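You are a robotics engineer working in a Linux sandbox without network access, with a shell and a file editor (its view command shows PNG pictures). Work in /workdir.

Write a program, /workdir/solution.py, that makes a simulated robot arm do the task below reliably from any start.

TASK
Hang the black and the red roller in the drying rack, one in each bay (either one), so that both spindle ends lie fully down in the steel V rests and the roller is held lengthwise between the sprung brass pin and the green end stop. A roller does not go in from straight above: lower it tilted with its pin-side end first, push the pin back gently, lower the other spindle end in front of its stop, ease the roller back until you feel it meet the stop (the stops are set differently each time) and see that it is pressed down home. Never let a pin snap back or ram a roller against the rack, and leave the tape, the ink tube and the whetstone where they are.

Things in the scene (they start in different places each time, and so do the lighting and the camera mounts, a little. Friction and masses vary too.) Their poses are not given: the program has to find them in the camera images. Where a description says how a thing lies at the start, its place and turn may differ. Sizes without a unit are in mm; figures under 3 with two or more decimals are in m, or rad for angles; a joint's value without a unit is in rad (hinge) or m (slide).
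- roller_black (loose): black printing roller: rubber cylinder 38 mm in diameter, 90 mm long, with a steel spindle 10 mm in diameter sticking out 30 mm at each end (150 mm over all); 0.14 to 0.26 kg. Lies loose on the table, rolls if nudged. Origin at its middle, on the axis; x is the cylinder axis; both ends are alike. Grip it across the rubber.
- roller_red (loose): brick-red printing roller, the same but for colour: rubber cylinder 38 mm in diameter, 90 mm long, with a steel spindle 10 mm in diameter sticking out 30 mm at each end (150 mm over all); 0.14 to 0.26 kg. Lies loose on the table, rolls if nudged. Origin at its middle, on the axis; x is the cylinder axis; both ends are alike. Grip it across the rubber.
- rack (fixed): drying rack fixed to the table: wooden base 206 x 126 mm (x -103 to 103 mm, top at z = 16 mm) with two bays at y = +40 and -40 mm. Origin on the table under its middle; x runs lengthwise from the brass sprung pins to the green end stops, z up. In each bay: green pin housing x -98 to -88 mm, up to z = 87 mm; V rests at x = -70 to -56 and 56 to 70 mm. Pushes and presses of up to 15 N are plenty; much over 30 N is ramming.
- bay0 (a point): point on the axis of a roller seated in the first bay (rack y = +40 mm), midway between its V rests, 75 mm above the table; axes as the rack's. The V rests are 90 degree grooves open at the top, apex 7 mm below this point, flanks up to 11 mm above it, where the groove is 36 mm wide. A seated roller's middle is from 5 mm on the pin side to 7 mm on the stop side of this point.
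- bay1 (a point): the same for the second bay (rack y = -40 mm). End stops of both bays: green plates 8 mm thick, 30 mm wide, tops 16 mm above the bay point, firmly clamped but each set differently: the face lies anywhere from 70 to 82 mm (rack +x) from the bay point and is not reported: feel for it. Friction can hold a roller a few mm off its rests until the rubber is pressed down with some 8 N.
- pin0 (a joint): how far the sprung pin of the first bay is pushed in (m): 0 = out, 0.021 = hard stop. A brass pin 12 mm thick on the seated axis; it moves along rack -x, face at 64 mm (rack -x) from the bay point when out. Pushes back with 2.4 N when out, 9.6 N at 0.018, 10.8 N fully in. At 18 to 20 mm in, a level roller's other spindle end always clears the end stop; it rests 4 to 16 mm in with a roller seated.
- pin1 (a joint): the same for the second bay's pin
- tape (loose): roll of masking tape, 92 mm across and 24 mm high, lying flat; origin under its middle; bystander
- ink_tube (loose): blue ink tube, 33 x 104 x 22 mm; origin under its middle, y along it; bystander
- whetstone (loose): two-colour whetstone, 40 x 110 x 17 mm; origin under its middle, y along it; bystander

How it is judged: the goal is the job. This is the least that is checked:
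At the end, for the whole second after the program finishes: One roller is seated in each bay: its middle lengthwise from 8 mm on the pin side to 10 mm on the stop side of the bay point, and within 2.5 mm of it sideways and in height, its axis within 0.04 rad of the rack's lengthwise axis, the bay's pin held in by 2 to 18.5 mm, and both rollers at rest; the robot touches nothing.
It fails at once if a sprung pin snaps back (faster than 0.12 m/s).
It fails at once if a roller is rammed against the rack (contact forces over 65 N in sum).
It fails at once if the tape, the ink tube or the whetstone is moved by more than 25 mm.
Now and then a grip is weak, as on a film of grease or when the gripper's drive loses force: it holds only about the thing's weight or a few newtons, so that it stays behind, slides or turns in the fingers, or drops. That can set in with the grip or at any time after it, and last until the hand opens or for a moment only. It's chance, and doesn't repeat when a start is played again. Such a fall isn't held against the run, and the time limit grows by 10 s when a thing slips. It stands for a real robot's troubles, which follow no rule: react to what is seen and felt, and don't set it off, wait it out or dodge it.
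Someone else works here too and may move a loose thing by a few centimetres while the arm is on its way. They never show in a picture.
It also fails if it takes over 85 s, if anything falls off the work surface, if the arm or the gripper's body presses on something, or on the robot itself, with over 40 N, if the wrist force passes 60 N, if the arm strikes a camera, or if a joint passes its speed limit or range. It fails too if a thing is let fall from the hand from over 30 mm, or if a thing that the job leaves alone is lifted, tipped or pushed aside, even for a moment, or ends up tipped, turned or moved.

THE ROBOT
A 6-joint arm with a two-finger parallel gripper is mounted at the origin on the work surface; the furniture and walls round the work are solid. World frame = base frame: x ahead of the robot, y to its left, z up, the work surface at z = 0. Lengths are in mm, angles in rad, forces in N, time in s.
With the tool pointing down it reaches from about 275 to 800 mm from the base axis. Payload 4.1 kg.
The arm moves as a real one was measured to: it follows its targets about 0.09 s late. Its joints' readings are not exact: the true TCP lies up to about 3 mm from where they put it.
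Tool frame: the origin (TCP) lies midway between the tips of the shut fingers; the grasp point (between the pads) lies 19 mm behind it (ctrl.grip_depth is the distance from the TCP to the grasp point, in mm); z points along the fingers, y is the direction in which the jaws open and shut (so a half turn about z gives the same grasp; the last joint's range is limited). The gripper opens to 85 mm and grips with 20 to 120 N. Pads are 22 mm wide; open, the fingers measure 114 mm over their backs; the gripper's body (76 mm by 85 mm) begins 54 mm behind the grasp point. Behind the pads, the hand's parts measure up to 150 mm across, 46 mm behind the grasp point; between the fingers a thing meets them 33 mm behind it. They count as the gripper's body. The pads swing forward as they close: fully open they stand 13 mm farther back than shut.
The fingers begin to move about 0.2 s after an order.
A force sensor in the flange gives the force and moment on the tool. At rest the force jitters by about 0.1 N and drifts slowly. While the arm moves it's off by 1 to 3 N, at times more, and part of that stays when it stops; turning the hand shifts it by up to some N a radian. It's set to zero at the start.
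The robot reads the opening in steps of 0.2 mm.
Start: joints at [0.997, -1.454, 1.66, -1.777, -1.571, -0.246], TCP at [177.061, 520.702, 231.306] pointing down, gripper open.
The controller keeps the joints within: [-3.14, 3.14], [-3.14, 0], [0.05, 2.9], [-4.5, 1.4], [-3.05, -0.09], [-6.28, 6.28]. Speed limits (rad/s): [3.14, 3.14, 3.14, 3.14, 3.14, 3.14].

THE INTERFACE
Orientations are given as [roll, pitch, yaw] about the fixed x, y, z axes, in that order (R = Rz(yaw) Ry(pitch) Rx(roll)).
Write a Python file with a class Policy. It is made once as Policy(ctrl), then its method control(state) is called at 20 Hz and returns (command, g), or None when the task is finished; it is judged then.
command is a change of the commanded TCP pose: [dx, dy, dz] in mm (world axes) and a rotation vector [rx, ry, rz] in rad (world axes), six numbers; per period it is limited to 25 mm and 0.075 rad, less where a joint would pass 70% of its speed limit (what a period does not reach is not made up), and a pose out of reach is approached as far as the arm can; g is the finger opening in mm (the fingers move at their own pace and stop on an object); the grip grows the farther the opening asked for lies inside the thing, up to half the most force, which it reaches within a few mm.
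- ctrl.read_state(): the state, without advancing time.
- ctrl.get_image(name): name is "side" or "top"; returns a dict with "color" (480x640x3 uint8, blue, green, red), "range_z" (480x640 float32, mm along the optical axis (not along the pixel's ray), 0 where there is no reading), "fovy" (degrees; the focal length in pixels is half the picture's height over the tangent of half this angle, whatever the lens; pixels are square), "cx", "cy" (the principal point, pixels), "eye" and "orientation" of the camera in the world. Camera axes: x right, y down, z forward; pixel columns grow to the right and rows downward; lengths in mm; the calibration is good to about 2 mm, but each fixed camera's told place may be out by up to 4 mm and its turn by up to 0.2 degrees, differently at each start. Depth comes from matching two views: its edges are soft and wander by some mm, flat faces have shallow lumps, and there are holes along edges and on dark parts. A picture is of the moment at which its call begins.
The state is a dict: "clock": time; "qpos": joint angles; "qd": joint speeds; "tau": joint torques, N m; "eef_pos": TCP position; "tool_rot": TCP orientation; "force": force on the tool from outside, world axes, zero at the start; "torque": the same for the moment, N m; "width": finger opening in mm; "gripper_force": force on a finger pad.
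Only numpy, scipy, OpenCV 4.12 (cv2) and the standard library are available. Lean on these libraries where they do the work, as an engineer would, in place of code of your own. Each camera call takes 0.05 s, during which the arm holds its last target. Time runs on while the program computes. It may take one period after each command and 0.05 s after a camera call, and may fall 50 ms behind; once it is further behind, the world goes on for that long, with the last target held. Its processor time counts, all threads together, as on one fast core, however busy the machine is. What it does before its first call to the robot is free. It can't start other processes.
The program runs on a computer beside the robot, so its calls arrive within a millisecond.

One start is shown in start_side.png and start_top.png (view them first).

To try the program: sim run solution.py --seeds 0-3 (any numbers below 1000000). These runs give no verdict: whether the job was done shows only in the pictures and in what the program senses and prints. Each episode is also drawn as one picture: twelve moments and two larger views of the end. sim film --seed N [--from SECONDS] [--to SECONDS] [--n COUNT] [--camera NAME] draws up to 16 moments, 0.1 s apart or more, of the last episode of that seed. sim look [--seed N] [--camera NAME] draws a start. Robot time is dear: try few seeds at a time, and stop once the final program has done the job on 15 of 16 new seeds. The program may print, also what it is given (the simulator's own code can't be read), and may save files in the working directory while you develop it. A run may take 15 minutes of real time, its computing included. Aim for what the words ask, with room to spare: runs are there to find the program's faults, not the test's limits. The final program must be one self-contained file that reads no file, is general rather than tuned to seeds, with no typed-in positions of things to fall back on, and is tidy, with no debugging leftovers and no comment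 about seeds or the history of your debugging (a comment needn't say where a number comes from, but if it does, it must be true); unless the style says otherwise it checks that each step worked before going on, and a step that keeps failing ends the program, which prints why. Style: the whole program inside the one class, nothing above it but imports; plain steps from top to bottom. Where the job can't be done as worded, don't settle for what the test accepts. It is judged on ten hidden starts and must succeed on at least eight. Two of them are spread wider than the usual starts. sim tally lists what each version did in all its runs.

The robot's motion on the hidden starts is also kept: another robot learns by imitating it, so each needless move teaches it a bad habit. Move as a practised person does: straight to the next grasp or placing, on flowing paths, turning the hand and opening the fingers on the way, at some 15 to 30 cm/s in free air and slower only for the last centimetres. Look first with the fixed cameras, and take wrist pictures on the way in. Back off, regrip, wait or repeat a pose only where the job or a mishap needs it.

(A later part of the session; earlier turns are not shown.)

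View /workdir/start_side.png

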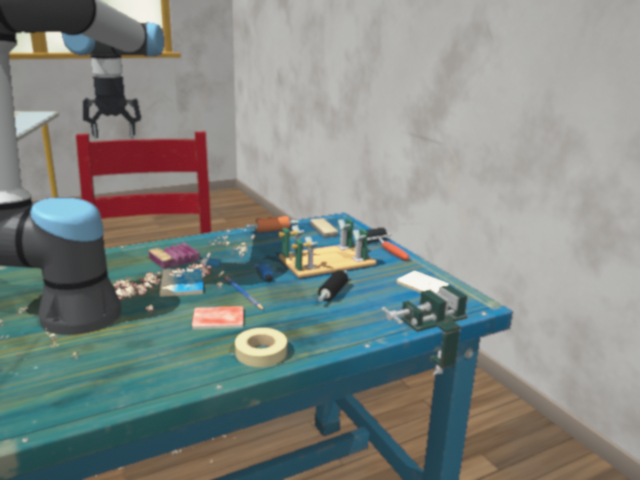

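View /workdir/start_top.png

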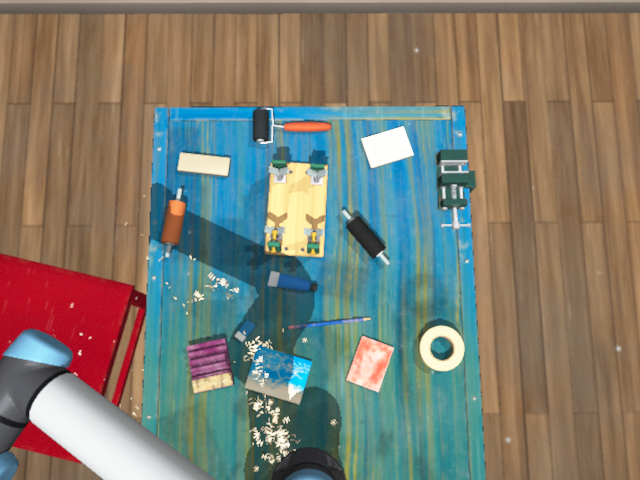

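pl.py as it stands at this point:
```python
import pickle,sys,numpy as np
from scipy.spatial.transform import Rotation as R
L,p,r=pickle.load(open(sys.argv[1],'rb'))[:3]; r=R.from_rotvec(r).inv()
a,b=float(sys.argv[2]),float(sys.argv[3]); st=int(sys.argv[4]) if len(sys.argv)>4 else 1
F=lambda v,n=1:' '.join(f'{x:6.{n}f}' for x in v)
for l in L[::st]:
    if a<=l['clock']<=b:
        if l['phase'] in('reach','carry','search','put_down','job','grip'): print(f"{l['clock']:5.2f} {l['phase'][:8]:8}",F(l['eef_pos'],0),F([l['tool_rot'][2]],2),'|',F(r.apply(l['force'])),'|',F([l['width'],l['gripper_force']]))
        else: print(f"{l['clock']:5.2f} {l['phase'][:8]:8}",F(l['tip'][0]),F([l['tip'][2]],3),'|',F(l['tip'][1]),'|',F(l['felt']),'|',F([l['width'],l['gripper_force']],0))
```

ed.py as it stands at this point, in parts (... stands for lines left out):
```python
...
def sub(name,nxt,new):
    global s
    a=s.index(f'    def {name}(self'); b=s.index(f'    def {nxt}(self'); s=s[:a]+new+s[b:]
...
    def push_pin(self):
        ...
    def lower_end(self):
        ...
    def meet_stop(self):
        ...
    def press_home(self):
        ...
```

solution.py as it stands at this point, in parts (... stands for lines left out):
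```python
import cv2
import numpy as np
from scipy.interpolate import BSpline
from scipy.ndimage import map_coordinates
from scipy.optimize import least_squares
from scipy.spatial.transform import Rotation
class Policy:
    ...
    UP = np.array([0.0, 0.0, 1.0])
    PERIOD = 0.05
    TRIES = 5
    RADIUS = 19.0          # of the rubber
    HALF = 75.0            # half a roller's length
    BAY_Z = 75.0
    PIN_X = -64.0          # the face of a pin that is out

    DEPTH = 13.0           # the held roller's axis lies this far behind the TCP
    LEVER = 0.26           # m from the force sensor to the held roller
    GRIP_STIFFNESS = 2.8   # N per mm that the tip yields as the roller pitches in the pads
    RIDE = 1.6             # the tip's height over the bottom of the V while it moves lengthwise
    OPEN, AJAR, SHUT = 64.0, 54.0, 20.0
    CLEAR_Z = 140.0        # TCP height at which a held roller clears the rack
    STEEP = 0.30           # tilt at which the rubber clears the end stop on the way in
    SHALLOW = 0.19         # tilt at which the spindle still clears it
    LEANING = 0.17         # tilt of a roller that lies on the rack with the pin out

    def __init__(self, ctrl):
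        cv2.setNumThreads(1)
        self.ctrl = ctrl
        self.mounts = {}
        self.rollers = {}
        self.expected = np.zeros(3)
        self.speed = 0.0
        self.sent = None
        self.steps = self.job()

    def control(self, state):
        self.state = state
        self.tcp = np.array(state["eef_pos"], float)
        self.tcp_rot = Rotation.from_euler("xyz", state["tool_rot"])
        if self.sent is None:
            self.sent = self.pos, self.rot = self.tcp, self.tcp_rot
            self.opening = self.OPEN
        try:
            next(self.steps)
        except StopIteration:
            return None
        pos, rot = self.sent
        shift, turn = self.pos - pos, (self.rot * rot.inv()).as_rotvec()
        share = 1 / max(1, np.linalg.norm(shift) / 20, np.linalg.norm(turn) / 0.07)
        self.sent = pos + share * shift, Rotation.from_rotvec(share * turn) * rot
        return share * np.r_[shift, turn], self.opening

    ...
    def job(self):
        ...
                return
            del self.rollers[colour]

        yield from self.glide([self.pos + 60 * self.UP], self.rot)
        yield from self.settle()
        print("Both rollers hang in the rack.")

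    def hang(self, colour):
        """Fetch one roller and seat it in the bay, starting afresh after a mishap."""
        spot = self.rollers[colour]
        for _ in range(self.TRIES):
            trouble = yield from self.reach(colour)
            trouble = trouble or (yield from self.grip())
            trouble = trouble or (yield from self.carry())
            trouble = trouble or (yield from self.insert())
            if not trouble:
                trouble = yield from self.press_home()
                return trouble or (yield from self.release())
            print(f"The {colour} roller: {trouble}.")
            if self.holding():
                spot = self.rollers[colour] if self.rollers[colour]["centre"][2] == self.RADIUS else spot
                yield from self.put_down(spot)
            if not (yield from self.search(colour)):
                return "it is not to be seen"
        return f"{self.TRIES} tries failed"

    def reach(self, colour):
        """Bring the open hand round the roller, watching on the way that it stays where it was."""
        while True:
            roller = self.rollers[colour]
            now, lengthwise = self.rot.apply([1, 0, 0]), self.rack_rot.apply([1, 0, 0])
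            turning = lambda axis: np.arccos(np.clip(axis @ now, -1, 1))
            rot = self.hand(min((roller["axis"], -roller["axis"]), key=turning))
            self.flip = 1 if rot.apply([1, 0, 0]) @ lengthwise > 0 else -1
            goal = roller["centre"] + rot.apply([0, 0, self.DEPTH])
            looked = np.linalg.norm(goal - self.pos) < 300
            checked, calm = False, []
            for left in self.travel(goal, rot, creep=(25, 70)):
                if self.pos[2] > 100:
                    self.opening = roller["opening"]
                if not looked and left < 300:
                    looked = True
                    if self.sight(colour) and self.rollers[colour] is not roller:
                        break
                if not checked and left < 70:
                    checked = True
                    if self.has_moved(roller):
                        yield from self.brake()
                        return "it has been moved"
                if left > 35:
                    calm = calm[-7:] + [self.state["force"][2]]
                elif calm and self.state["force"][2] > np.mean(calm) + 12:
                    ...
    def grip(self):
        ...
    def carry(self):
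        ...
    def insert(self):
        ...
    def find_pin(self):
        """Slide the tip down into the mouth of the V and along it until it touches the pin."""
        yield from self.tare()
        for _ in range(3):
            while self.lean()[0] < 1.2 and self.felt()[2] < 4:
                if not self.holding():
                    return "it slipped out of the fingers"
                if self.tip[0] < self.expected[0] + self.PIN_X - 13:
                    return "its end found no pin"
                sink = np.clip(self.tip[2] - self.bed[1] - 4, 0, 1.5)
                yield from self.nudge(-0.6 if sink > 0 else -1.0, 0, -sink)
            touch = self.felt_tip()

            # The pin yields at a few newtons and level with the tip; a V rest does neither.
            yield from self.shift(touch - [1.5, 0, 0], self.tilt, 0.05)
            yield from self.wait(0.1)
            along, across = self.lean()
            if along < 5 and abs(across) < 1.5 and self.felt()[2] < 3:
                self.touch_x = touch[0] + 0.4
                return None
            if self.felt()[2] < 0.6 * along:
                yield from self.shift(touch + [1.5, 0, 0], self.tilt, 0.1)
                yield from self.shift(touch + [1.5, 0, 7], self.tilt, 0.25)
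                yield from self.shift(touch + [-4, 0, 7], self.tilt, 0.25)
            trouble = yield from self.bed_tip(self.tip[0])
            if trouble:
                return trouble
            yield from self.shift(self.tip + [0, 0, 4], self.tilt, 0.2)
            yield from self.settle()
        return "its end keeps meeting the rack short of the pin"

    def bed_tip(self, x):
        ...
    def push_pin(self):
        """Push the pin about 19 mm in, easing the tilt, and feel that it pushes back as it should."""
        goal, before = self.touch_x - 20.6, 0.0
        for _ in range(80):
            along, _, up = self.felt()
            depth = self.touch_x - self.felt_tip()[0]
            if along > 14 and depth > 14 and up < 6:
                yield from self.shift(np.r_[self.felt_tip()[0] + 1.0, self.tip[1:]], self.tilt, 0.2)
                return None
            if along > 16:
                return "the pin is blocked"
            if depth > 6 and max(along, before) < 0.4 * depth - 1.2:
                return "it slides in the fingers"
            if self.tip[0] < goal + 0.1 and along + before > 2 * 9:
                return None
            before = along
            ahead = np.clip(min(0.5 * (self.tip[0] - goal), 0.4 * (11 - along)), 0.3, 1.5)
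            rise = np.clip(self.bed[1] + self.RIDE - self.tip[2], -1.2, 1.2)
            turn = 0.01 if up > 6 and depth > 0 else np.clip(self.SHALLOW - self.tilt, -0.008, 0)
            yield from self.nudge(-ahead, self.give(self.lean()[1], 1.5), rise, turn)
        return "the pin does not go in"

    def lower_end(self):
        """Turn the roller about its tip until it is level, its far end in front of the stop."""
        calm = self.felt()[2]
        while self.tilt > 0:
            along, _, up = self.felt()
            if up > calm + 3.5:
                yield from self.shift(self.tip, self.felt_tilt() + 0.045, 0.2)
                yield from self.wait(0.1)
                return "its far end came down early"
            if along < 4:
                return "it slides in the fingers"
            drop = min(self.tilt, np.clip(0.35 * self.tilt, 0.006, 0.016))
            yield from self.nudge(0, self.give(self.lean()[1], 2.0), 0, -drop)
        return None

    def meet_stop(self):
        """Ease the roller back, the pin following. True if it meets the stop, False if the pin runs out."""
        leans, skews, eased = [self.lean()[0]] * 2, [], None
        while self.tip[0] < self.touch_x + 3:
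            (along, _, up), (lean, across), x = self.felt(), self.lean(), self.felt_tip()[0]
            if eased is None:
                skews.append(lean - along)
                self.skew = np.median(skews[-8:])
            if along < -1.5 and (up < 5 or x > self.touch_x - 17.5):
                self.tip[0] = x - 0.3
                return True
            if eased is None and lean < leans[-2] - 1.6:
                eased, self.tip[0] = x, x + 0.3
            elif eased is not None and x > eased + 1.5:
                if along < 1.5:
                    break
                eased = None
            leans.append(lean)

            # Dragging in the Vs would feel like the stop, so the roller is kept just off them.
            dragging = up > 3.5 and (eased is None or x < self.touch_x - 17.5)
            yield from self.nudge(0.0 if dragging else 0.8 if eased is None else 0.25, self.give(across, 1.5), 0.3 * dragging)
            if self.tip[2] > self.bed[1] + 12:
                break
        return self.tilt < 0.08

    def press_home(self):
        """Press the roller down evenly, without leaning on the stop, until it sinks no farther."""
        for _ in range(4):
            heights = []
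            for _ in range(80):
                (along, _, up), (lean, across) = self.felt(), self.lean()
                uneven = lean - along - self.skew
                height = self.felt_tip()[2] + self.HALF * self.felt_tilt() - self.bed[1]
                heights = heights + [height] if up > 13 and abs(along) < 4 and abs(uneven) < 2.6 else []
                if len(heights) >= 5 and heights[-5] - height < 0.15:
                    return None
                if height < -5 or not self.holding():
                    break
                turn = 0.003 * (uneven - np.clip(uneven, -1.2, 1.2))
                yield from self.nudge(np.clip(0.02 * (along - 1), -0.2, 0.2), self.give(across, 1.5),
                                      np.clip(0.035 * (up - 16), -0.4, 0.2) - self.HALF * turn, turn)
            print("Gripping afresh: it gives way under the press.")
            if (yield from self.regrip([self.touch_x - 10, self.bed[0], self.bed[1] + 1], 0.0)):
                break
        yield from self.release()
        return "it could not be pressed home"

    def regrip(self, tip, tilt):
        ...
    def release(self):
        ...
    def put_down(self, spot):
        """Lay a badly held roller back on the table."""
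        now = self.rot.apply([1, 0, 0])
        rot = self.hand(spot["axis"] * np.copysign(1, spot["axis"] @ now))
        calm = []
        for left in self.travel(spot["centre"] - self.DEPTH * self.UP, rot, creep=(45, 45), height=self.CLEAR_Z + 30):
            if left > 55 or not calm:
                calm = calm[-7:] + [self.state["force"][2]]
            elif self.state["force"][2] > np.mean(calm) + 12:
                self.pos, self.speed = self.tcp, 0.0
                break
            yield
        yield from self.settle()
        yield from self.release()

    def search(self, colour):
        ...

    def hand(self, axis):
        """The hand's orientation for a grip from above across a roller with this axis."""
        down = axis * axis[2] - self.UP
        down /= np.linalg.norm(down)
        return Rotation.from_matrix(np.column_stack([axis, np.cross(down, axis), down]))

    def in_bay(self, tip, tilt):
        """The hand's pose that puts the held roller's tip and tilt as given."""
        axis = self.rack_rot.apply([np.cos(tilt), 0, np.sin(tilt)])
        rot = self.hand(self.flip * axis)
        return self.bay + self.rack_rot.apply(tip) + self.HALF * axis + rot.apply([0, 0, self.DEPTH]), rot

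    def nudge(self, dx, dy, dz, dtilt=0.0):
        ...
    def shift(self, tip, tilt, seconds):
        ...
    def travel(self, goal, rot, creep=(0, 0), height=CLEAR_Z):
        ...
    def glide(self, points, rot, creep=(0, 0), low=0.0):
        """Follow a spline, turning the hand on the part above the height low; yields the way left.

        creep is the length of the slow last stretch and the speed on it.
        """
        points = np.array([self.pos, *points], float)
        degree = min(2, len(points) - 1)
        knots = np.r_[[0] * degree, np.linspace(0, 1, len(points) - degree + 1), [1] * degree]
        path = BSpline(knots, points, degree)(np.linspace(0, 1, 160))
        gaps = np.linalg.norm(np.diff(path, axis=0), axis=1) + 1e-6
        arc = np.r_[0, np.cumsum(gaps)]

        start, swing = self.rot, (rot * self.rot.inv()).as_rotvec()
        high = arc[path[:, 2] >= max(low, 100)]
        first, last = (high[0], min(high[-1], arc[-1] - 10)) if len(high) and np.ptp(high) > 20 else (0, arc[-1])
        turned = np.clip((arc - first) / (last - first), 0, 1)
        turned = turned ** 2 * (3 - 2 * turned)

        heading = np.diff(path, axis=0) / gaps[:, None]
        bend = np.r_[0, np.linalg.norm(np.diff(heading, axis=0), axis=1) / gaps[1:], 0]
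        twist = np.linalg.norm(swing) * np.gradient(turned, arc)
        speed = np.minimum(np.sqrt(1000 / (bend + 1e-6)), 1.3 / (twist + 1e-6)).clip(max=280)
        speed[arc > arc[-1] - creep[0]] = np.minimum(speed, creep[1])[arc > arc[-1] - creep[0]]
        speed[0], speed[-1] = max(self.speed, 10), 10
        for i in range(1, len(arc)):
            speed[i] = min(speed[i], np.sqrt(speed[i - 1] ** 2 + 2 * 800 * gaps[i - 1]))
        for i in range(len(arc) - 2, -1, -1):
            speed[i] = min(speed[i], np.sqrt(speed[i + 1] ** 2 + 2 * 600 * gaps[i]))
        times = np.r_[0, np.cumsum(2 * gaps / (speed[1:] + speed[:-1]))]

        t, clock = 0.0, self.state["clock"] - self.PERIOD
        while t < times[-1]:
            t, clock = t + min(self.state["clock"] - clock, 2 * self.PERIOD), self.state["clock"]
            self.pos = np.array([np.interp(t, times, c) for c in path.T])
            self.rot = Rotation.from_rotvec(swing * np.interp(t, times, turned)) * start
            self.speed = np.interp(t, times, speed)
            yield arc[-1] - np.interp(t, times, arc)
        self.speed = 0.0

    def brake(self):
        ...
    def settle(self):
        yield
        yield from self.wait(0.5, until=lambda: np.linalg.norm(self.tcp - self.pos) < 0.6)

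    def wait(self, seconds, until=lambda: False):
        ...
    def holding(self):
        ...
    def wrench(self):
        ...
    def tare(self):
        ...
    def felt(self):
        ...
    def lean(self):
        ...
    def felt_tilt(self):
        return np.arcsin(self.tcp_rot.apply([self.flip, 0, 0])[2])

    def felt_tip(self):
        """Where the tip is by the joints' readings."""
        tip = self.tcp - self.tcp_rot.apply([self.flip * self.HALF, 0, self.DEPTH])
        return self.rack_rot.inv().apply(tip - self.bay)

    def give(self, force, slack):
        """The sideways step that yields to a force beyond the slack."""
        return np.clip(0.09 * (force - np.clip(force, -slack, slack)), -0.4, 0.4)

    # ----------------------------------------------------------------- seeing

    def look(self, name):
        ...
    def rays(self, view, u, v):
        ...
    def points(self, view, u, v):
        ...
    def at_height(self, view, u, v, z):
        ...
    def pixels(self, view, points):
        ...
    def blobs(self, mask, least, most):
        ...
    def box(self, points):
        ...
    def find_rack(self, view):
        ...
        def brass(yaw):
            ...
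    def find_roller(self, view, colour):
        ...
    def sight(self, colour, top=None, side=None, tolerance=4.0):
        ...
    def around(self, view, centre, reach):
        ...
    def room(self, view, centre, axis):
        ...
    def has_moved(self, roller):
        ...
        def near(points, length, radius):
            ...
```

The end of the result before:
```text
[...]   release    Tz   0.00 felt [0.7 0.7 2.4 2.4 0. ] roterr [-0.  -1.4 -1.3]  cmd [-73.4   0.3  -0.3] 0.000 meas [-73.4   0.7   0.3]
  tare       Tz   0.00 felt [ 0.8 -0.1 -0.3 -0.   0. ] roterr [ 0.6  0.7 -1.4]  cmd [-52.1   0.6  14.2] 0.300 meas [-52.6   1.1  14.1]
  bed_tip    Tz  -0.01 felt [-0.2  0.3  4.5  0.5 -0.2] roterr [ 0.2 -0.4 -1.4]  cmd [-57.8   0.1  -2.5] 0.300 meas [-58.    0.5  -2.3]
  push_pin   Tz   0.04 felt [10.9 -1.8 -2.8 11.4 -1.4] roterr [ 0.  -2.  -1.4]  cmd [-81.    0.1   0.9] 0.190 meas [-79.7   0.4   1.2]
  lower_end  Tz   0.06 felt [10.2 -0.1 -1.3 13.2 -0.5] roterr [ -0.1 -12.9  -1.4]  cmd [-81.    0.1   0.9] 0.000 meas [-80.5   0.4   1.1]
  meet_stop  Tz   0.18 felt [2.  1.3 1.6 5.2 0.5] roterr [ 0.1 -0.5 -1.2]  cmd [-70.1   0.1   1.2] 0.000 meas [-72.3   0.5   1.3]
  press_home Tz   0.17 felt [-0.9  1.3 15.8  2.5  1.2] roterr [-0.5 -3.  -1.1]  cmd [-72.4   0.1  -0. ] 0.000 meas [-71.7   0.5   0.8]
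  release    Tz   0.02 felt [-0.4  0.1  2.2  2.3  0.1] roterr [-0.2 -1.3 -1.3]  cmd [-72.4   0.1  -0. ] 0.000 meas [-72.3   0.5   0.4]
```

```bash
cd /workdir; cat > ed.py <<'E'
s=open('solution.py').read()
def rep(a,b):
    global s
    assert s.count(a)==1,a
    s=s.replace(a,b)
rep("share = 1 / max(1, np.linalg.norm(shift) / 20, np.linalg.norm(turn) / 0.07)",
"""far, wide = np.linalg.norm(shift), np.linalg.norm(turn)
        share = 1 / max(1, far / 20, wide / 0.07, (far / 350 + wide) / 0.105)""")
rep("1.3 / (twist","1.25 / (twist")
rep("        self.speed = 0.0\n        self.sent = None","        self.yaw = 0.0\n        self.speed = 0.0\n        self.sent = None")
rep("axis = self.rack_rot.apply([np.cos(tilt), 0, np.sin(tilt)])","axis = (self.rack_rot * Rotation.from_euler(\"yz\", [-tilt, self.yaw])).apply([1, 0, 0])")
rep("self.touch_x - 20.6","self.touch_x - 20.3")
rep("0.4 * (11 - along)), 0.3, 1.5)","0.4 * (12 - along)), 0.35, 1.5)")
rep("""(along, _, up), (lean, across), x = self.felt(), self.lean(), self.felt_tip()[0]""","""(along, _, up), lean, x = self.felt(), self.lean()[0], self.felt_tip()[0]""")
rep("yield from self.nudge(0.0 if dragging else 0.8 if eased is None else 0.25, self.give(across, 1.5), 0.3 * dragging)",
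"""back = 0.0 if dragging else 0.6 if eased is None else 0.25
            yield from self.nudge(back, self.centre_ends(), 0.3 * dragging)""")
rep("""                (along, _, up), (lean, across) = self.felt(), self.lean()
                uneven = lean - along - self.skew
""","""                along, _, up = self.felt()
                uneven = self.lean()[0] - along - self.skew
""")
rep("if len(heights) >= 5 and heights[-5] - height < 0.15:","if len(heights) >= 5 and heights[-5] - height < 0.12 and max(abs(self.side_forces())) < 1.2:")
rep("""np.clip(0.02 * (along - 1), -0.2, 0.2), self.give(across, 1.5),
                                      np.clip(0.035 * (up - 16), -0.4, 0.2)""","""np.clip(0.012 * (along - 1), -0.2, 0.2), self.centre_ends(),
                                      np.clip(0.022 * (up - 16), -0.35, 0.2)""")
rep("""    def give(self""",'''    def side_forces(self):
        """The sideways forces on the roller at the pin-side and at the far V rest."""
        twist = (self.wrench() - self.zero)[1, 2] / 0.126
        return self.lean()[1] / 2 + np.array([-twist, twist])

    def centre_ends(self):
        """Let each end yield sideways to its V: turns the roller, and returns the tip's step."""
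        near, far = 0.8 * self.give(self.side_forces(), 0.5)
        self.yaw = np.clip(self.yaw + (far - near) / 126, -0.04, 0.04)
        return near

    def give(self''')
rep('''        yield
        yield from self.wait(0.5, until=lambda: np.linalg.norm(self.tcp - self.pos) < 0.6)
''','''        """Let the arm catch up in free air, and make up any motion that the controller cut short."""
        for _ in range(2):
            yield
            there = lambda: np.linalg.norm(self.tcp - self.pos) < 0.7 and (self.tcp_rot * self.rot.inv()).magnitude() < 0.005
            yield from self.wait(0.4, until=there)
            if there():
                return
            self.sent = self.tcp, self.tcp_rot
''')
open('solution.py','w').write(s)
w=open('wrap.txt').read()
w=w.replace("pin {s.touch_x-tip[1][0]:.1f}\")","pin {s.touch_x-tip[1][0]:.1f} yaw {s.yaw:.4f} side {s.side_forces().round(1)}\")")
w=w.replace("        r = super().control(st)\n","""        F=getattr(s,'fault',None)
        if F and F['on'] and F.get('hide',1): st=dict(st,gripper_force=60.0 if st['width']<40 else 0)
        r = super().control(st)
""")
w=w.replace("        s.last=ph\n","""        s.cnt=s.cnt+1 if ph==s.last else 0
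        if FAULTS and F is None and hasattr(s,'rack_pos'):
            s.fault=F=dict(FAULTS.get(round(s.rack_pos[0]/3),FAULTS[None]),on=False,done=False,t=0)
        if F and r is not None:
            if not F['done'] and ph==F['ph'] and s.cnt==F['k']: F['on']=F['done']=True; print('  inject',F,round(st['clock'],2))
            if F['on']:
                F['t']+=1
                if s.opening>40 or F['t']>F.get('n',999): F['on']=False
                else: r=(r[0],F['g'])
        s.last=ph
""").replace("s.last=None","s.last=None; s.cnt=0")
open('wrap.txt','w').write(w)
E
python3 ed.py; cat > go.sh <<'E'
#!/bin/bash
# usage: go.sh seeds [faults]
(cat solution.py wrap.txt; echo "FAULTS=${2:-None}") > dev.py; sim run dev.py --seeds $1 | grep -v drawn
E
chmod +x go.sh; ./go.sh 6-8; ./go.sh 5 "{None:dict(ph='tare',k=0,g=37.6)}"
```

```text
seed 6: ran (23.05 s)
  peaks (forces smoothed over 0.04 s; joint_speed as a share of its limit): {'wrist_N': 14.42, 'joint_speed': 0.53}
  printed:
      t=11.1 touch -62.9 bed [-1.5 -0.6] tip [-73.1  -1.7   0.6] felt [-1.7  0.9 14.3  1.6  0.9] pin 10.2 yaw 0.0113 side [0.5 0.4]
      t=20.8 touch -61.3 bed [-0.8 -1.1] tip [-76.7  -1.    0.3] felt [-2.1  0.8 14.5  0.6  0.8] pin 15.4 yaw 0.0090 side [0.3 0.5]
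    Both rollers hang in the rack.
    log 570_-40 yaw -0.07
seed 7: ran (22.95 s)
  peaks (forces smoothed over 0.04 s; joint_speed as a share of its limit): {'wrist_N': 13.52, 'joint_speed': 0.59}
  printed:
      t=10.4 touch -61.9 bed [ 0.5 -0.8] tip [-72.4   0.5   0.5] felt [-1.8  0.4 15.   0.3  0.2] pin 10.5 yaw 0.0069 side [0.2 0. ]
      t=20.7 touch -60.8 bed [ 0.3 -0.9] tip [-71.9   0.1   0.4] felt [-1.6  0.3 15.   0.6  0.8] pin 11.1 yaw 0.0097 side [0.3 0.5]
    Both rollers hang in the rack.
    log 557_-29 yaw -0.13
seed 8: ran (27.05 s)
  peaks (forces smoothed over 0.04 s; joint_speed as a share of its limit): {'wrist_N': 14.04, 'joint_speed': 0.33}; upsets: ['roller_black was moved 16 mm at 1.4 s']
  printed:
    The black roller: it has been moved.
      t=13.5 touch -62.9 bed [ 0.8 -0.5] tip [-77.5   1.    0.3] felt [-1.4  1.7 15.   0.6  1.6] pin 14.6 yaw -0.0010 side [0.6 1. ]
      t=24.8 touch -61.5 bed [0.2 3.7] tip [-72.9   0.3   4.5] felt [-1.   1.3 14.7  1.2  1.6] pin 11.4 yaw -0.0012 side [0.8 0.8]
    Both rollers hang in the rack.
    log 501_-70 yaw 0.12
3 run
seed 5: ran (26.4 s)
  peaks (forces smoothed over 0.04 s; joint_speed as a share of its limit): {'wrist_N': 14.2, 'joint_speed': 0.31}
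  printed:
      inject {'ph': 'tare', 'k': 0, 'g': 37.6, 'on': True, 'done': True, 't': 0} 5.35
    Gripping afresh: its end does not settle in the V.
      t=14.3 touch -61.5 bed [ 0.4 -0.1] tip [-67.6   0.4   0.3] felt [-1.8 -0.2 14.3  0.1 -0.1] pin 6.1 yaw -0.0003 side [-0.2  0.1]
      t=24.1 touch -61.7 bed [-0.1  0.1] tip [-76.1  -0.2   0.7] felt [-2.  -0.7 14.5  0.6  0.1] pin 14.4 yaw 0.0001 side [-0.1  0.3]
    Both rollers hang in the rack.
    log 548_1 yaw -0.1
1 run
```

```bash
cd /workdir; python3 pl.py logs/L501_-70.pkl 0 3 3; python3 pl.py logs/L501_-70.pkl 15.7 21.3 2;  python3 pl.py logs/L548_1.pkl 5.3 10.6 2; python3 -c "
import pickle
for t,n,p,v in pickle.load(open('logs/I501_-70.pkl','rb')): print(t,n,p)"
```

```bash
cd /workdir; ls -t pics | head -5; cp $(ls -t pics/film_*_8.png | head -1) pics/a.png
```

View /workdir/pics/a.png

```text
 0.00 reach       177    521    231   1.24 |    0.0    0.0    0.0 |   85.3    0.0
 0.25 reach       182    515    230   1.24 |   -0.2    1.4   -0.3 |   85.3    0.0
 0.40 reach       199    497    224   1.25 |    0.2    1.9   -0.3 |   73.3    0.0
 0.55 reach       224    468    216   1.26 |   -0.2    1.3   -0.5 |   63.9    0.0
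 0.70 reach       251    437    207   1.28 |    0.8    0.6    0.3 |   63.9    0.0
 0.85 reach       278    407    197   1.31 |    0.9    0.4   -1.4 |   63.9    0.0
 1.00 reach       306    376    188   1.35 |   -0.1   -0.3   -0.5 |   63.9    0.0
 1.20 reach       337    341    176   1.38 |    0.2    1.9    0.4 |   63.9    0.0
 1.35 reach       365    309    165   1.42 |    2.9   -0.5    0.3 |   63.9    0.0
 1.50 reach       395    275    152   1.45 |    0.7   -0.4   -0.1 |   63.9    0.0
 1.65 reach       422    245    140   1.47 |    0.9   -0.6   -0.4 |   63.9    0.0
 1.80 reach       444    220    127   1.49 |    1.5   -0.1    0.2 |   63.9    0.0
 1.95 reach       457    205    115   1.49 |    1.6   -0.9   -0.2 |   63.9    0.0
 2.10 reach       459    203    101   1.49 |    1.1    0.1    0.1 |   63.9    0.0
 2.30 search      459    203     78   1.49 |    1.5    0.1   -0.7 |   63.9    0.0
 2.45 search      459    202     81   1.49 |    1.8    0.3   -1.1 |   63.9    0.0
 2.60 search      454    197     99   1.49 |    2.2    0.3   -1.6 |   54.2    0.0
 2.75 search      436    178    122   1.49 |    0.6    0.6   -0.2 |   54.1    0.0
 2.90 search      410    151    140   1.49 |    0.5    0.1   -0.6 |   54.1    0.0
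15.70 reach       371   -251    118  -1.38 |    4.1    6.1    0.6 |   63.9    0.0
15.80 reach       369   -254    106  -1.39 |    4.0    7.2    1.4 |   63.9    0.0
15.95 reach       369   -254     81  -1.40 |    4.3    7.9    1.9 |   63.9    0.0
16.05 reach       370   -255     60  -1.40 |    4.1    7.6   -1.6 |   63.9    0.0
16.15 reach       369   -254     40  -1.40 |    4.0    7.8   -1.6 |   63.9    0.0
16.25 reach       369   -254     30  -1.40 |    3.7    7.4    0.6 |   63.9    0.0
16.35 reach       369   -254     23  -1.40 |    4.1    8.4   -0.1 |   63.9    0.0
16.45 reach       369   -254     16  -1.40 |    3.7    7.8    0.2 |   63.9    0.0
16.55 reach       369   -254     10  -1.40 |    4.2    8.0   -0.3 |   63.9    0.0
16.65 grip        369   -254      6  -1.40 |    4.6    8.2   -0.4 |   63.9    0.0
16.75 grip        369   -254      6  -1.40 |    4.1    7.8    0.3 |   63.9    0.0
16.85 grip        369   -254      6  -1.40 |    4.5    8.0   -0.1 |   58.1    0.0
16.95 grip        369   -254      6  -1.40 |    4.6    7.6    0.1 |   43.4    0.0
17.05 carry       369   -254      6  -1.40 |    4.6    7.8    0.8 |   36.2   59.7
17.15 carry       369   -254      9  -1.40 |    4.2    8.5   -3.5 |   36.2   60.1
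17.25 carry       369   -254     20  -1.40 |    4.4    7.7   -3.3 |   36.2   60.1
17.35 carry       369   -254     39  -1.40 |    4.7    8.8   -4.0 |   36.2   60.1
17.45 carry       369   -254     64  -1.40 |    3.7    7.8   -1.6 |   36.2   60.1
17.55 carry       369   -254     87  -1.40 |    3.5    7.6   -1.2 |   36.2   60.1
17.65 carry       369   -254    105  -1.39 |    3.3    7.4   -0.0 |   37.4   15.4
17.75 carry       372   -252    118  -1.37 |    2.2    7.0   -2.9 |   36.0   61.7
17.85 carry       381   -243    128  -1.31 |    3.0    7.6   -1.9 |   36.0   61.7
17.95 carry       395   -230    134  -1.20 |    3.0    7.6   -1.5 |   36.0   61.8
18.05 carry       408   -218    137  -1.08 |    3.1    8.3   -2.8 |   36.0   61.9
18.15 carry       419   -208    138  -0.96 |    2.0    8.0   -2.3 |   36.0   61.9
18.25 carry       429   -198    139  -0.84 |    1.2    7.0   -2.6 |   36.0   62.0
18.35 carry       439   -189    140  -0.71 |    0.2    8.1   -1.9 |   36.0   62.0
18.45 carry       449   -180    140  -0.59 |    0.6    6.4   -1.9 |   36.0   62.0
18.55 carry       459   -171    140  -0.47 |    0.2    6.4   -2.5 |   36.0   62.0
18.65 carry       469   -162    139  -0.35 |   -0.2    6.2   -3.1 |   36.0   62.0
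18.75 carry       480   -151    138  -0.22 |   -1.4    5.3   -2.9 |   36.0   62.0
18.85 carry       493   -140    135  -0.10 |   -1.2    5.7   -2.3 |   36.0   62.0
18.95 carry       508   -127    130   0.02 |   -1.7    5.8   -2.5 |   36.0   62.0
19.05 carry       520   -115    121   0.09 |   -1.2    6.0   -2.8 |   36.0   62.0
19.15 carry       526   -109    111   0.11 |   -1.0    5.2   -4.0 |   36.0   62.0
19.25 carry       528   -107    103   0.12 |   -1.4    5.6   -4.0 |   36.0   62.0
19.35 tare      -52.4    0.8   14.5  0.300 |  -52.7    1.0   15.0 |    0.4   -0.3   -0.7   -0.1   -0.1 |     36     62
19.45 tare      -52.4    0.8   14.5  0.300 |  -52.6    1.0   14.3 |    0.3   -0.3   -0.1   -0.0    0.0 |     36     62
19.55 find_pin  -53.6    0.8   11.5  0.300 |  -52.6    0.9   14.2 |    0.5   -0.2    0.2    0.2   -0.0 |     36     62
19.65 find_pin  -54.8    0.8    8.5  0.300 |  -53.4    0.9   12.1 |   -0.6    0.6    0.4    0.0    0.0 |     36     62
19.75 find_pin  -56.0    0.8    5.5  0.300 |  -54.6    0.9    9.2 |   -0.4    0.2   -0.3   -0.0   -0.0 |     36     62
19.85 find_pin  -57.2    0.8    3.5  0.300 |  -55.8    0.9    6.2 |   -0.0    0.3   -0.4    0.0   -0.1 |     36     62
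19.95 find_pin  -58.4    0.8    4.0  0.300 |  -56.9    0.8    4.0 |    1.5   -1.9    1.7    2.0   -2.1 |     36     62
20.05 find_pin  -58.4    0.8    4.0  0.300 |  -58.0    0.5    3.9 |    1.4   -1.8    1.4    2.5   -2.5 |     36     62
20.15 bed_tip   -58.4    0.4    3.0  0.300 |  -58.2    0.5    4.1 |    1.4   -1.8    1.6    2.2   -2.0 |     36     62
20.25 bed_tip   -58.4    0.3    2.4  0.300 |  -58.2    0.3    3.5 |    2.1   -0.7    2.9    2.4   -0.6 |     36     62
20.35 bed_tip   -58.4    0.3    2.3  0.300 |  -58.1    0.2    2.8 |    2.4   -0.1    4.3    3.1    0.2 |     36     62
20.45 find_pin  -58.4    0.3    4.3  0.300 |  -58.1    0.2    2.7 |    2.2   -0.2    4.2    3.1    0.2 |     36     62
20.55 find_pin  -58.4    0.3    6.3  0.300 |  -58.3    0.2    3.8 |   -0.0   -0.9    0.9    0.6   -0.5 |     36     62
20.65 settle    -58.4    0.3    6.3  0.300 |  -58.5    0.3    5.5 |   -0.5    0.3   -0.5    0.1   -0.0 |     36     62
20.75 find_pin  -60.4    0.3    6.3  0.300 |  -58.6    0.3    6.1 |    0.1    0.3   -1.0    0.3   -0.1 |     36     62
20.85 find_pin  -62.4    0.3    6.3  0.300 |  -60.0    0.3    6.1 |   -0.3    0.3   -0.3    0.1   -0.1 |     36     62
20.95 find_pin  -63.4    0.3    6.1  0.300 |  -61.9    0.3    6.1 |    2.8    0.3   -0.2    2.9   -0.0 |     36     62
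21.05 find_pin  -63.4    0.3    6.1  0.300 |  -63.1    0.4    6.2 |    2.6    0.0   -0.1    3.1   -0.2 |     36     62
21.15 bed_tip   -60.8    0.3    4.8  0.300 |  -63.2    0.4    6.1 |    1.7   -0.1    0.3    2.6   -0.1 |     36     62
21.25 bed_tip   -59.0    0.3    3.5  0.300 |  -61.5    0.4    5.1 |   -0.4   -0.6   -0.7   -0.3   -0.1 |     36     62
 5.30 settle    -53.0    0.0   15.0  0.300 |  -53.4    0.0   15.9 |    0.0    0.0    0.0    0.0    0.0 |     36     60
 5.40 tare      -53.0    0.0   15.0  0.300 |  -53.3    0.0   14.7 |    0.0    0.0    0.0    0.0    0.0 |     36     60
 5.50 find_pin  -53.6    0.0   13.5  0.300 |  -53.2    0.0   14.7 |    0.1    0.0    0.2   -0.0   -0.1 |     36     60
 5.60 find_pin  -54.8    0.0   10.5  0.300 |  -53.5    0.0   13.9 |    0.6   -0.4    0.3    0.2   -0.2 |     38     60
 5.70 find_pin  -56.0    0.0    7.5  0.300 |  -54.7    0.0   11.1 |    0.4   -0.5    0.2    0.1   -0.1 |     38     60
 5.80 find_pin  -57.2    0.0    4.5  0.300 |  -55.8    0.0    8.1 |   -0.5   -0.6    0.7   -0.1   -0.2 |     38     60
 5.90 find_pin  -58.8    0.0    4.0  0.300 |  -57.0   -0.0    5.2 |   -0.4    0.1    0.5   -0.1    0.0 |     38     60
 6.00 find_pin  -60.8    0.0    4.0  0.300 |  -58.5    0.0    3.9 |   -0.2    0.4    0.7   -0.1    0.2 |     38     60
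 6.10 find_pin  -62.8    0.0    4.0  0.300 |  -60.4    0.0    3.8 |   -0.4    0.4    0.5   -0.0    0.0 |     38     60
 6.20 find_pin  -63.8   -0.0    3.8  0.300 |  -62.3   -0.0    3.8 |    2.0   -0.2    1.0    2.7   -0.0 |     38     60
 6.30 find_pin  -63.8   -0.0    3.8  0.300 |  -63.5   -0.0    3.9 |    2.5   -0.0    0.7    3.0    0.0 |     38     60
 6.40 bed_tip   -61.2   -0.0    2.7  0.300 |  -63.6   -0.0    3.8 |    1.8    0.4    0.8    2.4    0.0 |     38     60
 6.50 bed_tip   -59.4   -0.0    1.5  0.300 |  -61.8    0.0    3.0 |    0.5    0.5    0.9    0.1    0.1 |     38     60
 6.60 bed_tip   -59.4   -0.0    0.2  0.300 |  -60.0    0.0    1.7 |   -0.2    0.1    0.1    0.1   -0.0 |     38     60
 6.70 bed_tip   -59.4   -0.0   -0.9  0.300 |  -59.6    0.0    0.4 |    0.0    0.1    1.3    0.1    0.1 |     38     60
 6.80 bed_tip   -59.4    0.0   -1.9  0.300 |  -59.5    0.0   -0.8 |    0.0   -0.3    1.5    0.5    0.2 |     38     60
 6.90 bed_tip   -59.4   -0.0   -2.9  0.300 |  -59.4   -0.0   -1.7 |    0.2   -0.5    1.6    0.7   -0.5 |     38     60
 7.00 bed_tip   -59.4   -0.1   -3.8  0.300 |  -59.4   -0.1   -2.7 |    0.5   -0.1    1.5    0.9   -0.4 |     38     60
 7.10 bed_tip   -59.4   -0.1   -4.8  0.300 |  -59.4   -0.1   -3.6 |    0.5   -0.6    1.6    0.8   -0.4 |     38     60
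 7.20 bed_tip   -59.4   -0.2   -5.7  0.300 |  -59.4   -0.2   -4.6 |   -0.0   -0.5    1.8    0.8   -0.4 |     38     60
 7.30 job         568     39     79  -0.10 |    1.7   -2.0   -1.0 |   37.6   60.0
 7.40 job         568     39     78  -0.10 |    2.0   -2.0   -0.9 |   37.6   60.0
 7.50 release   -59.4   -0.2   -5.7  0.240 |  -59.5   -0.1   -5.7 |   -4.7    2.2    9.8   -2.3    1.7 |     38     60
 7.60 release   -59.4   -0.2   -5.7  0.240 |  -59.3    0.2   -5.4 |   -6.7    4.2    9.2   -3.7    3.8 |     38     10
 7.70 release   -59.4   -0.2   -5.7  0.240 |  -59.4    0.2   -5.4 |   -6.4    3.8    9.9   -3.1    3.4 |     38     10
 7.80 regrip    -59.5   -0.1   -5.0  0.231 |  -59.4   -0.1   -5.6 |   -0.9    0.3    3.0    0.9    0.0 |     51      0
 7.90 regrip    -59.6   -0.1   -3.5  0.214 |  -59.6   -0.1   -5.3 |   -0.8    0.4    2.8    0.8    0.0 |     54      0
 8.00 regrip    -59.7   -0.1   -2.1  0.196 |  -59.6   -0.1   -4.0 |   -0.1    0.4    2.4    1.1    0.0 |     54      0
 8.10 regrip    -59.8   -0.0   -0.7  0.179 |  -59.7   -0.1   -2.5 |   -0.3    0.8    3.0    1.1    0.1 |     54      0
 8.20 grip        568     39     75  -0.10 |    1.6   -0.7    0.5 |   54.1    0.0
 8.30 grip        568     39     75  -0.10 |    2.3   -0.8    0.5 |   54.1    0.0
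 8.40 grip        568     39     75  -0.10 |    2.3   -0.8    0.2 |   54.1    0.0
 8.50 grip        568     39     75  -0.10 |    2.4   -0.7    0.2 |   40.8    0.0
 8.60 job         568     40     75  -0.10 |    1.1    4.6    1.9 |   36.2   59.6
 8.70 job         568     39     77  -0.10 |    2.7   -0.5   -1.7 |   36.2   60.0
 8.80 job         569     39     80  -0.10 |    2.1   -0.7   -2.0 |   36.2   60.0
 8.90 job         570     39     83  -0.10 |    2.2   -1.3   -2.3 |   36.2   60.0
 9.00 job         570     39     86  -0.10 |    1.7   -1.1   -2.4 |   36.2   60.0
 9.10 settle    -55.9    0.0    5.0  0.300 |  -56.4    0.0    4.4 |   -1.4    0.2    1.0   -0.1    0.1 |     36     60
 9.20 tare      -55.9    0.0    5.0  0.300 |  -56.2    0.0    4.8 |   -0.1    0.6    0.7   -0.1    0.1 |     36     60
 9.30 find_pin  -56.5    0.0    4.0  0.300 |  -56.1    0.0    4.8 |   -0.0   -0.1    0.2    0.0    0.0 |     36     60
 9.40 find_pin  -58.5    0.0    4.0  0.300 |  -56.4    0.0    4.3 |    0.4   -0.0   -0.4    0.1   -0.0 |     36     60
 9.50 find_pin  -60.5    0.0    4.0  0.300 |  -58.1    0.0    3.8 |   -0.2   -0.8   -0.5   -0.1   -0.2 |     36     60
 9.60 find_pin  -62.5    0.0    4.0  0.300 |  -60.1    0.0    3.8 |    0.0   -0.9    0.2   -0.1   -0.2 |     36     60
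 9.70 find_pin  -63.4   -0.0    3.9  0.300 |  -61.9   -0.0    3.9 |    3.0   -0.1   -0.0    3.0   -0.1 |     36     60
 9.80 find_pin  -63.4   -0.0    3.9  0.300 |  -63.2   -0.0    3.9 |    3.2   -0.2    0.1    3.3    0.0 |     36     60
 9.90 bed_tip   -60.8   -0.0    2.6  0.300 |  -63.2   -0.0    3.9 |    2.3    0.3    0.4    2.7    0.0 |     36     60
10.00 bed_tip   -59.0   -0.0    1.5  0.300 |  -61.4    0.0    3.0 |    1.9   -0.1    1.5    2.3    0.1 |     36     60
10.10 bed_tip   -59.0   -0.0    0.2  0.300 |  -59.6   -0.0    1.6 |    0.0   -0.2   -0.5    0.2   -0.2 |     36     60
10.20 bed_tip   -59.0    0.0   -1.0  0.300 |  -59.2    0.0    0.4 |   -0.0    0.2    1.0    0.1    0.4 |     36     60
10.30 bed_tip   -59.0    0.1   -1.7  0.300 |  -59.0    0.1   -0.7 |    0.5    0.7    2.5    0.6    1.0 |     36     60
10.40 bed_tip   -59.0    0.3   -1.9  0.300 |  -58.9    0.2   -1.4 |    0.7    0.7    4.2    0.9    1.0 |     36     60
10.50 bed_tip   -59.0    0.4   -1.9  0.300 |  -58.9    0.3   -1.7 |    0.6    0.9    4.8    0.8    0.5 |     36     60
10.60 push_pin  -60.5    0.4   -0.6  0.292 |  -58.8    0.4   -1.7 |    0.3    0.1    4.5    0.6    0.1 |     36     60
0.0 top [177.0586262  520.71039314 231.31807024]
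0.0 side [177.0586262  520.71039314 231.31807024]
1.1 top [323.60788332 355.74774029 181.09614848]
2.15 side [459.41929582 202.72115118  93.54879658]
3.55 top [317.65067225  54.74714018 169.74527756]
3.55 side [317.65067225  54.74714018 169.74527756]
3.7 top [315.70372882  52.80255635 170.04859254]
5.0 side [468.25497453 215.74200562  96.05569678]
15.85 side [ 369.37806321 -254.19252515   97.18655766]
```

```text
film_20_5.png
film_19_8.png
film_19_7.png
film_19_6.png
film_16_7.png
```

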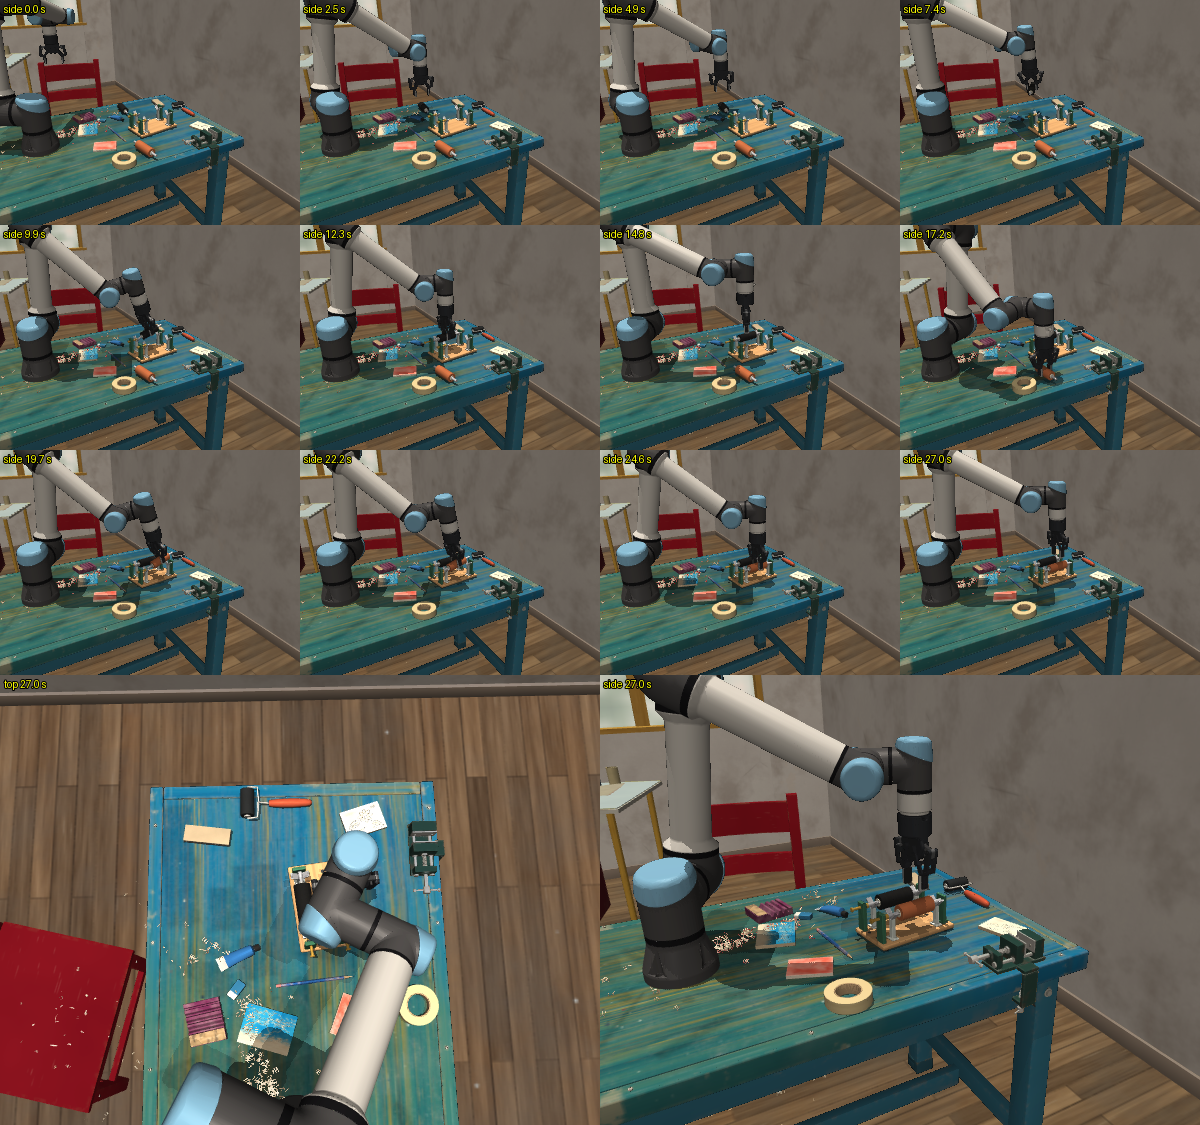

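```bash
cd /workdir; cat > ed.py <<'E'
s=open('solution.py').read()
def rep(a,b):
    global s
    assert s.count(a)==1,a
    s=s.replace(a,b)
def sub(name,nxt,new):
    global s
    a=s.index(f'    def {name}(self'); b=s.index(f'    def {nxt}(self'); s=s[:a]+new+s[b:]
sub('hang','grip','''    def hang(self, colour):
        """Fetch one roller and seat it in the bay, starting afresh after a mishap."""
        first_place = self.rollers[colour]
        for _ in range(self.TRIES):
            trouble = yield from self.reach(self.rollers[colour])
            trouble = trouble or (yield from self.grip())
            trouble = trouble or (yield from self.carry())
            trouble = trouble or (yield from self.insert())
            if not trouble:
                trouble = yield from self.press_home()
                return trouble or (yield from self.release())
            print(f"The {colour} roller: {trouble}.")
            if self.holding():
                yield from self.put_down(first_place)
            if not (yield from self.search(colour)):
                return "it is not to be seen"
        return f"{self.TRIES} tries failed"

    def reach(self, roller):
        """Bring the open hand round the roller, checking just above it that it still lies there."""
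        rot = self.nearest_hand(roller["axis"])
        self.flip = 1 if rot.apply([1, 0, 0]) @ self.rack_rot.apply([1, 0, 0]) > 0 else -1
        checked, calm = False, []
        for left in self.travel(roller["centre"] + rot.apply([0, 0, self.DEPTH]), rot, creep=(25, 70)):
            if self.pos[2] > 100:
                self.opening = roller["opening"]
            if not checked and left < 75:
                checked = True
                if self.has_moved(roller):
                    yield from self.brake()
                    return "it has been moved"
            if left > 35 or not calm:
                calm = calm[-7:] + [self.state["force"][2]]
            elif self.state["force"][2] > np.mean(calm) + 12:
                self.pos, self.speed = self.tcp, 0.0
                return "a finger met something on the way down"
            yield
        return None

''')
rep('''        now = self.rot.apply([1, 0, 0])
        rot = self.hand(spot["axis"] * np.copysign(1, spot["axis"] @ now))
        calm = []
''','''        rot, calm = self.nearest_hand(spot["axis"]), []
''')
rep('''    def in_bay(self''','''    def nearest_hand(self, axis):
        """Of the two such grips, the one that needs less turning."""
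        return self.hand(axis if axis @ self.rot.apply([1, 0, 0]) > 0 else -axis)

    def in_bay(self''')
a=s.index("            # The pin yields at"); b=s.index('        return "its end keeps meeting')
s=s[:a]+'''            # The pin yields straight back at a few newtons; a V rest is hard, or pushes up or aside.
            yield from self.shift(touch - [1.5, 0, 0], self.tilt, 0.05)
            up = self.felt()[2]
            yield
            up += self.felt()[2]
            yield
            (along, across), up = self.lean(), (up + self.felt()[2]) / 3
            if 1.2 < along < 5 and abs(across) < 0.8 and up < 1.7:
                self.touch_x = touch[0] + 0.4
                return None
            if along > 5 and up < 0.6 * along:
                for hop in ([1.5, 0, 0], [1.5, 0, 7], [-4, 0, 7]):
                    yield from self.shift(touch + hop, self.tilt, 0.2)
            trouble = yield from self.bed_tip(self.tip[0])
            if trouble:
                return trouble
            yield from self.shift(self.tip + [3, 0, 5], self.tilt, 0.2)
            yield from self.settle()
'''+s[b:]
rep("RIDE = 1.6 ","RIDE = 2.2 ")
open('solution.py','w').write(s)
E
python3 ed.py; ./go.sh 0-3 "{193:dict(ph='push_pin',k=2,g=37.9),190:dict(ph='carry',k=27,g=48,n=8),187:dict(ph='carry',k=10,g=48,n=8),197:dict(ph='press_home',k=0,g=37.9),None:dict(ph='x',k=0)}"
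```

```text
seed 0: ran (28.15 s)
  peaks (forces smoothed over 0.04 s; joint_speed as a share of its limit): {'wrist_N': 14.54, 'joint_speed': 0.52}
  printed:
      inject {'ph': 'push_pin', 'k': 2, 'g': 37.9, 'on': True, 'done': True, 't': 0} 8.1
    Gripping afresh: it gives way under the press.
      t=12.9 touch -63.9 bed [2.1 0. ] tip [-80.4   2.1 -15.7] felt [ 0.3 -0.5  5.4  2.  -0.2] pin 16.5 yaw 0.0016 side [-0.4  0.2]
      t=14.6 touch -63.9 bed [2.1 0. ] tip [-73.8   2.    0.4] felt [-2.4 -0.5 14.6 -0.1 -0.7] pin 9.9 yaw 0.0028 side [-0.3 -0.4]
      t=25.9 touch -66.0 bed [ 1.8 -0.7] tip [-71.    1.7   0.1] felt [-2.1 -0.4 14.5  0.4 -0.5] pin 5.0 yaw 0.0038 side [-0.4 -0.1]
    Both rollers hang in the rack.
    log 580_41 yaw -0.21
seed 1: ran (29.85 s)
  peaks (forces smoothed over 0.04 s; joint_speed as a share of its limit): {'wrist_N': 14.49, 'joint_speed': 0.55}
  printed:
      inject {'ph': 'carry', 'k': 27, 'g': 48, 'n': 8, 'on': True, 'done': True, 't': 0} 4.5
    The red roller: it slipped out of the fingers.
      t=17.1 touch -61.9 bed [-1.6  0.2] tip [-70.3  -1.8   0.7] felt [-1.8  1.3 14.4  1.   1. ] pin 8.4 yaw 0.0019 side [0.2 0.8]
      t=27.6 touch -61.7 bed [-2.6 -0.3] tip [-71.7  -2.7   1.4] felt [-2.1  1.7 14.3  0.5  1.9] pin 10.0 yaw 0.0058 side [0.9 0.9]
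    Both rollers hang in the rack.
    log 569_-13 yaw 0.18
seed 2: ran (30.05 s)
  peaks (forces smoothed over 0.04 s; joint_speed as a share of its limit): {'wrist_N': 14.32, 'joint_speed': 0.55}; upsets: ['roller_black was moved 19 mm at 16.3 s']
  printed:
      inject {'ph': 'carry', 'k': 10, 'g': 48, 'n': 8, 'on': True, 'done': True, 't': 0} 3.65
    The red roller: it slipped out of the fingers.
      t=15.2 touch -61.9 bed [ 0.8 -0.2] tip [-67.8   0.8   0.4] felt [-2.1  0.3 14.1  0.3  0.1] pin 5.9 yaw -0.0002 side [ 0.2 -0.1]
    The black roller: it has been moved.
      t=27.8 touch -62.9 bed [ 0.7 -0.6] tip [-74.3   0.6   0.5] felt [-2.2 -0.7 14.7  0.2 -0.3] pin 11.4 yaw -0.0001 side [-0.2 -0.1]
    Both rollers hang in the rack.
    log 560_-0 yaw -0.18
seed 3: ran (31.75 s)
  peaks (forces smoothed over 0.04 s; joint_speed as a share of its limit): {'wrist_N': 14.55, 'joint_speed': 0.54}; upsets: ['roller_black was moved 25 mm at 4.5 s']
  printed:
      inject {'ph': 'press_home', 'k': 0, 'g': 37.9, 'on': True, 'done': True, 't': 0} 9.9
    Gripping afresh: it gives way under the press.
      t=11.4 touch -62.7 bed [ 0.  -0.1] tip [-72.7   0.   -4.9] felt [-0.7  0.7  4.2  2.4  0.5] pin 10.0 yaw 0.0002 side [-0.1  0.5]
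      t=13.5 touch -62.7 bed [ 0.  -0.1] tip [-72.9  -0.    1. ] felt [-1.7  1.  14.8  0.8  1. ] pin 10.1 yaw 0.0003 side [0.4 0.5]
    The black roller: it has been moved.
      t=29.5 touch -63.1 bed [-0.6  9.2] tip [-71.6  -0.6  10. ] felt [ 0.6  0.5 13.9  3.7  0.7] pin 8.4 yaw -0.0000 side [0.7 0. ]
    Both rollers hang in the rack.
    log 592_9 yaw 0.03
4 run
```

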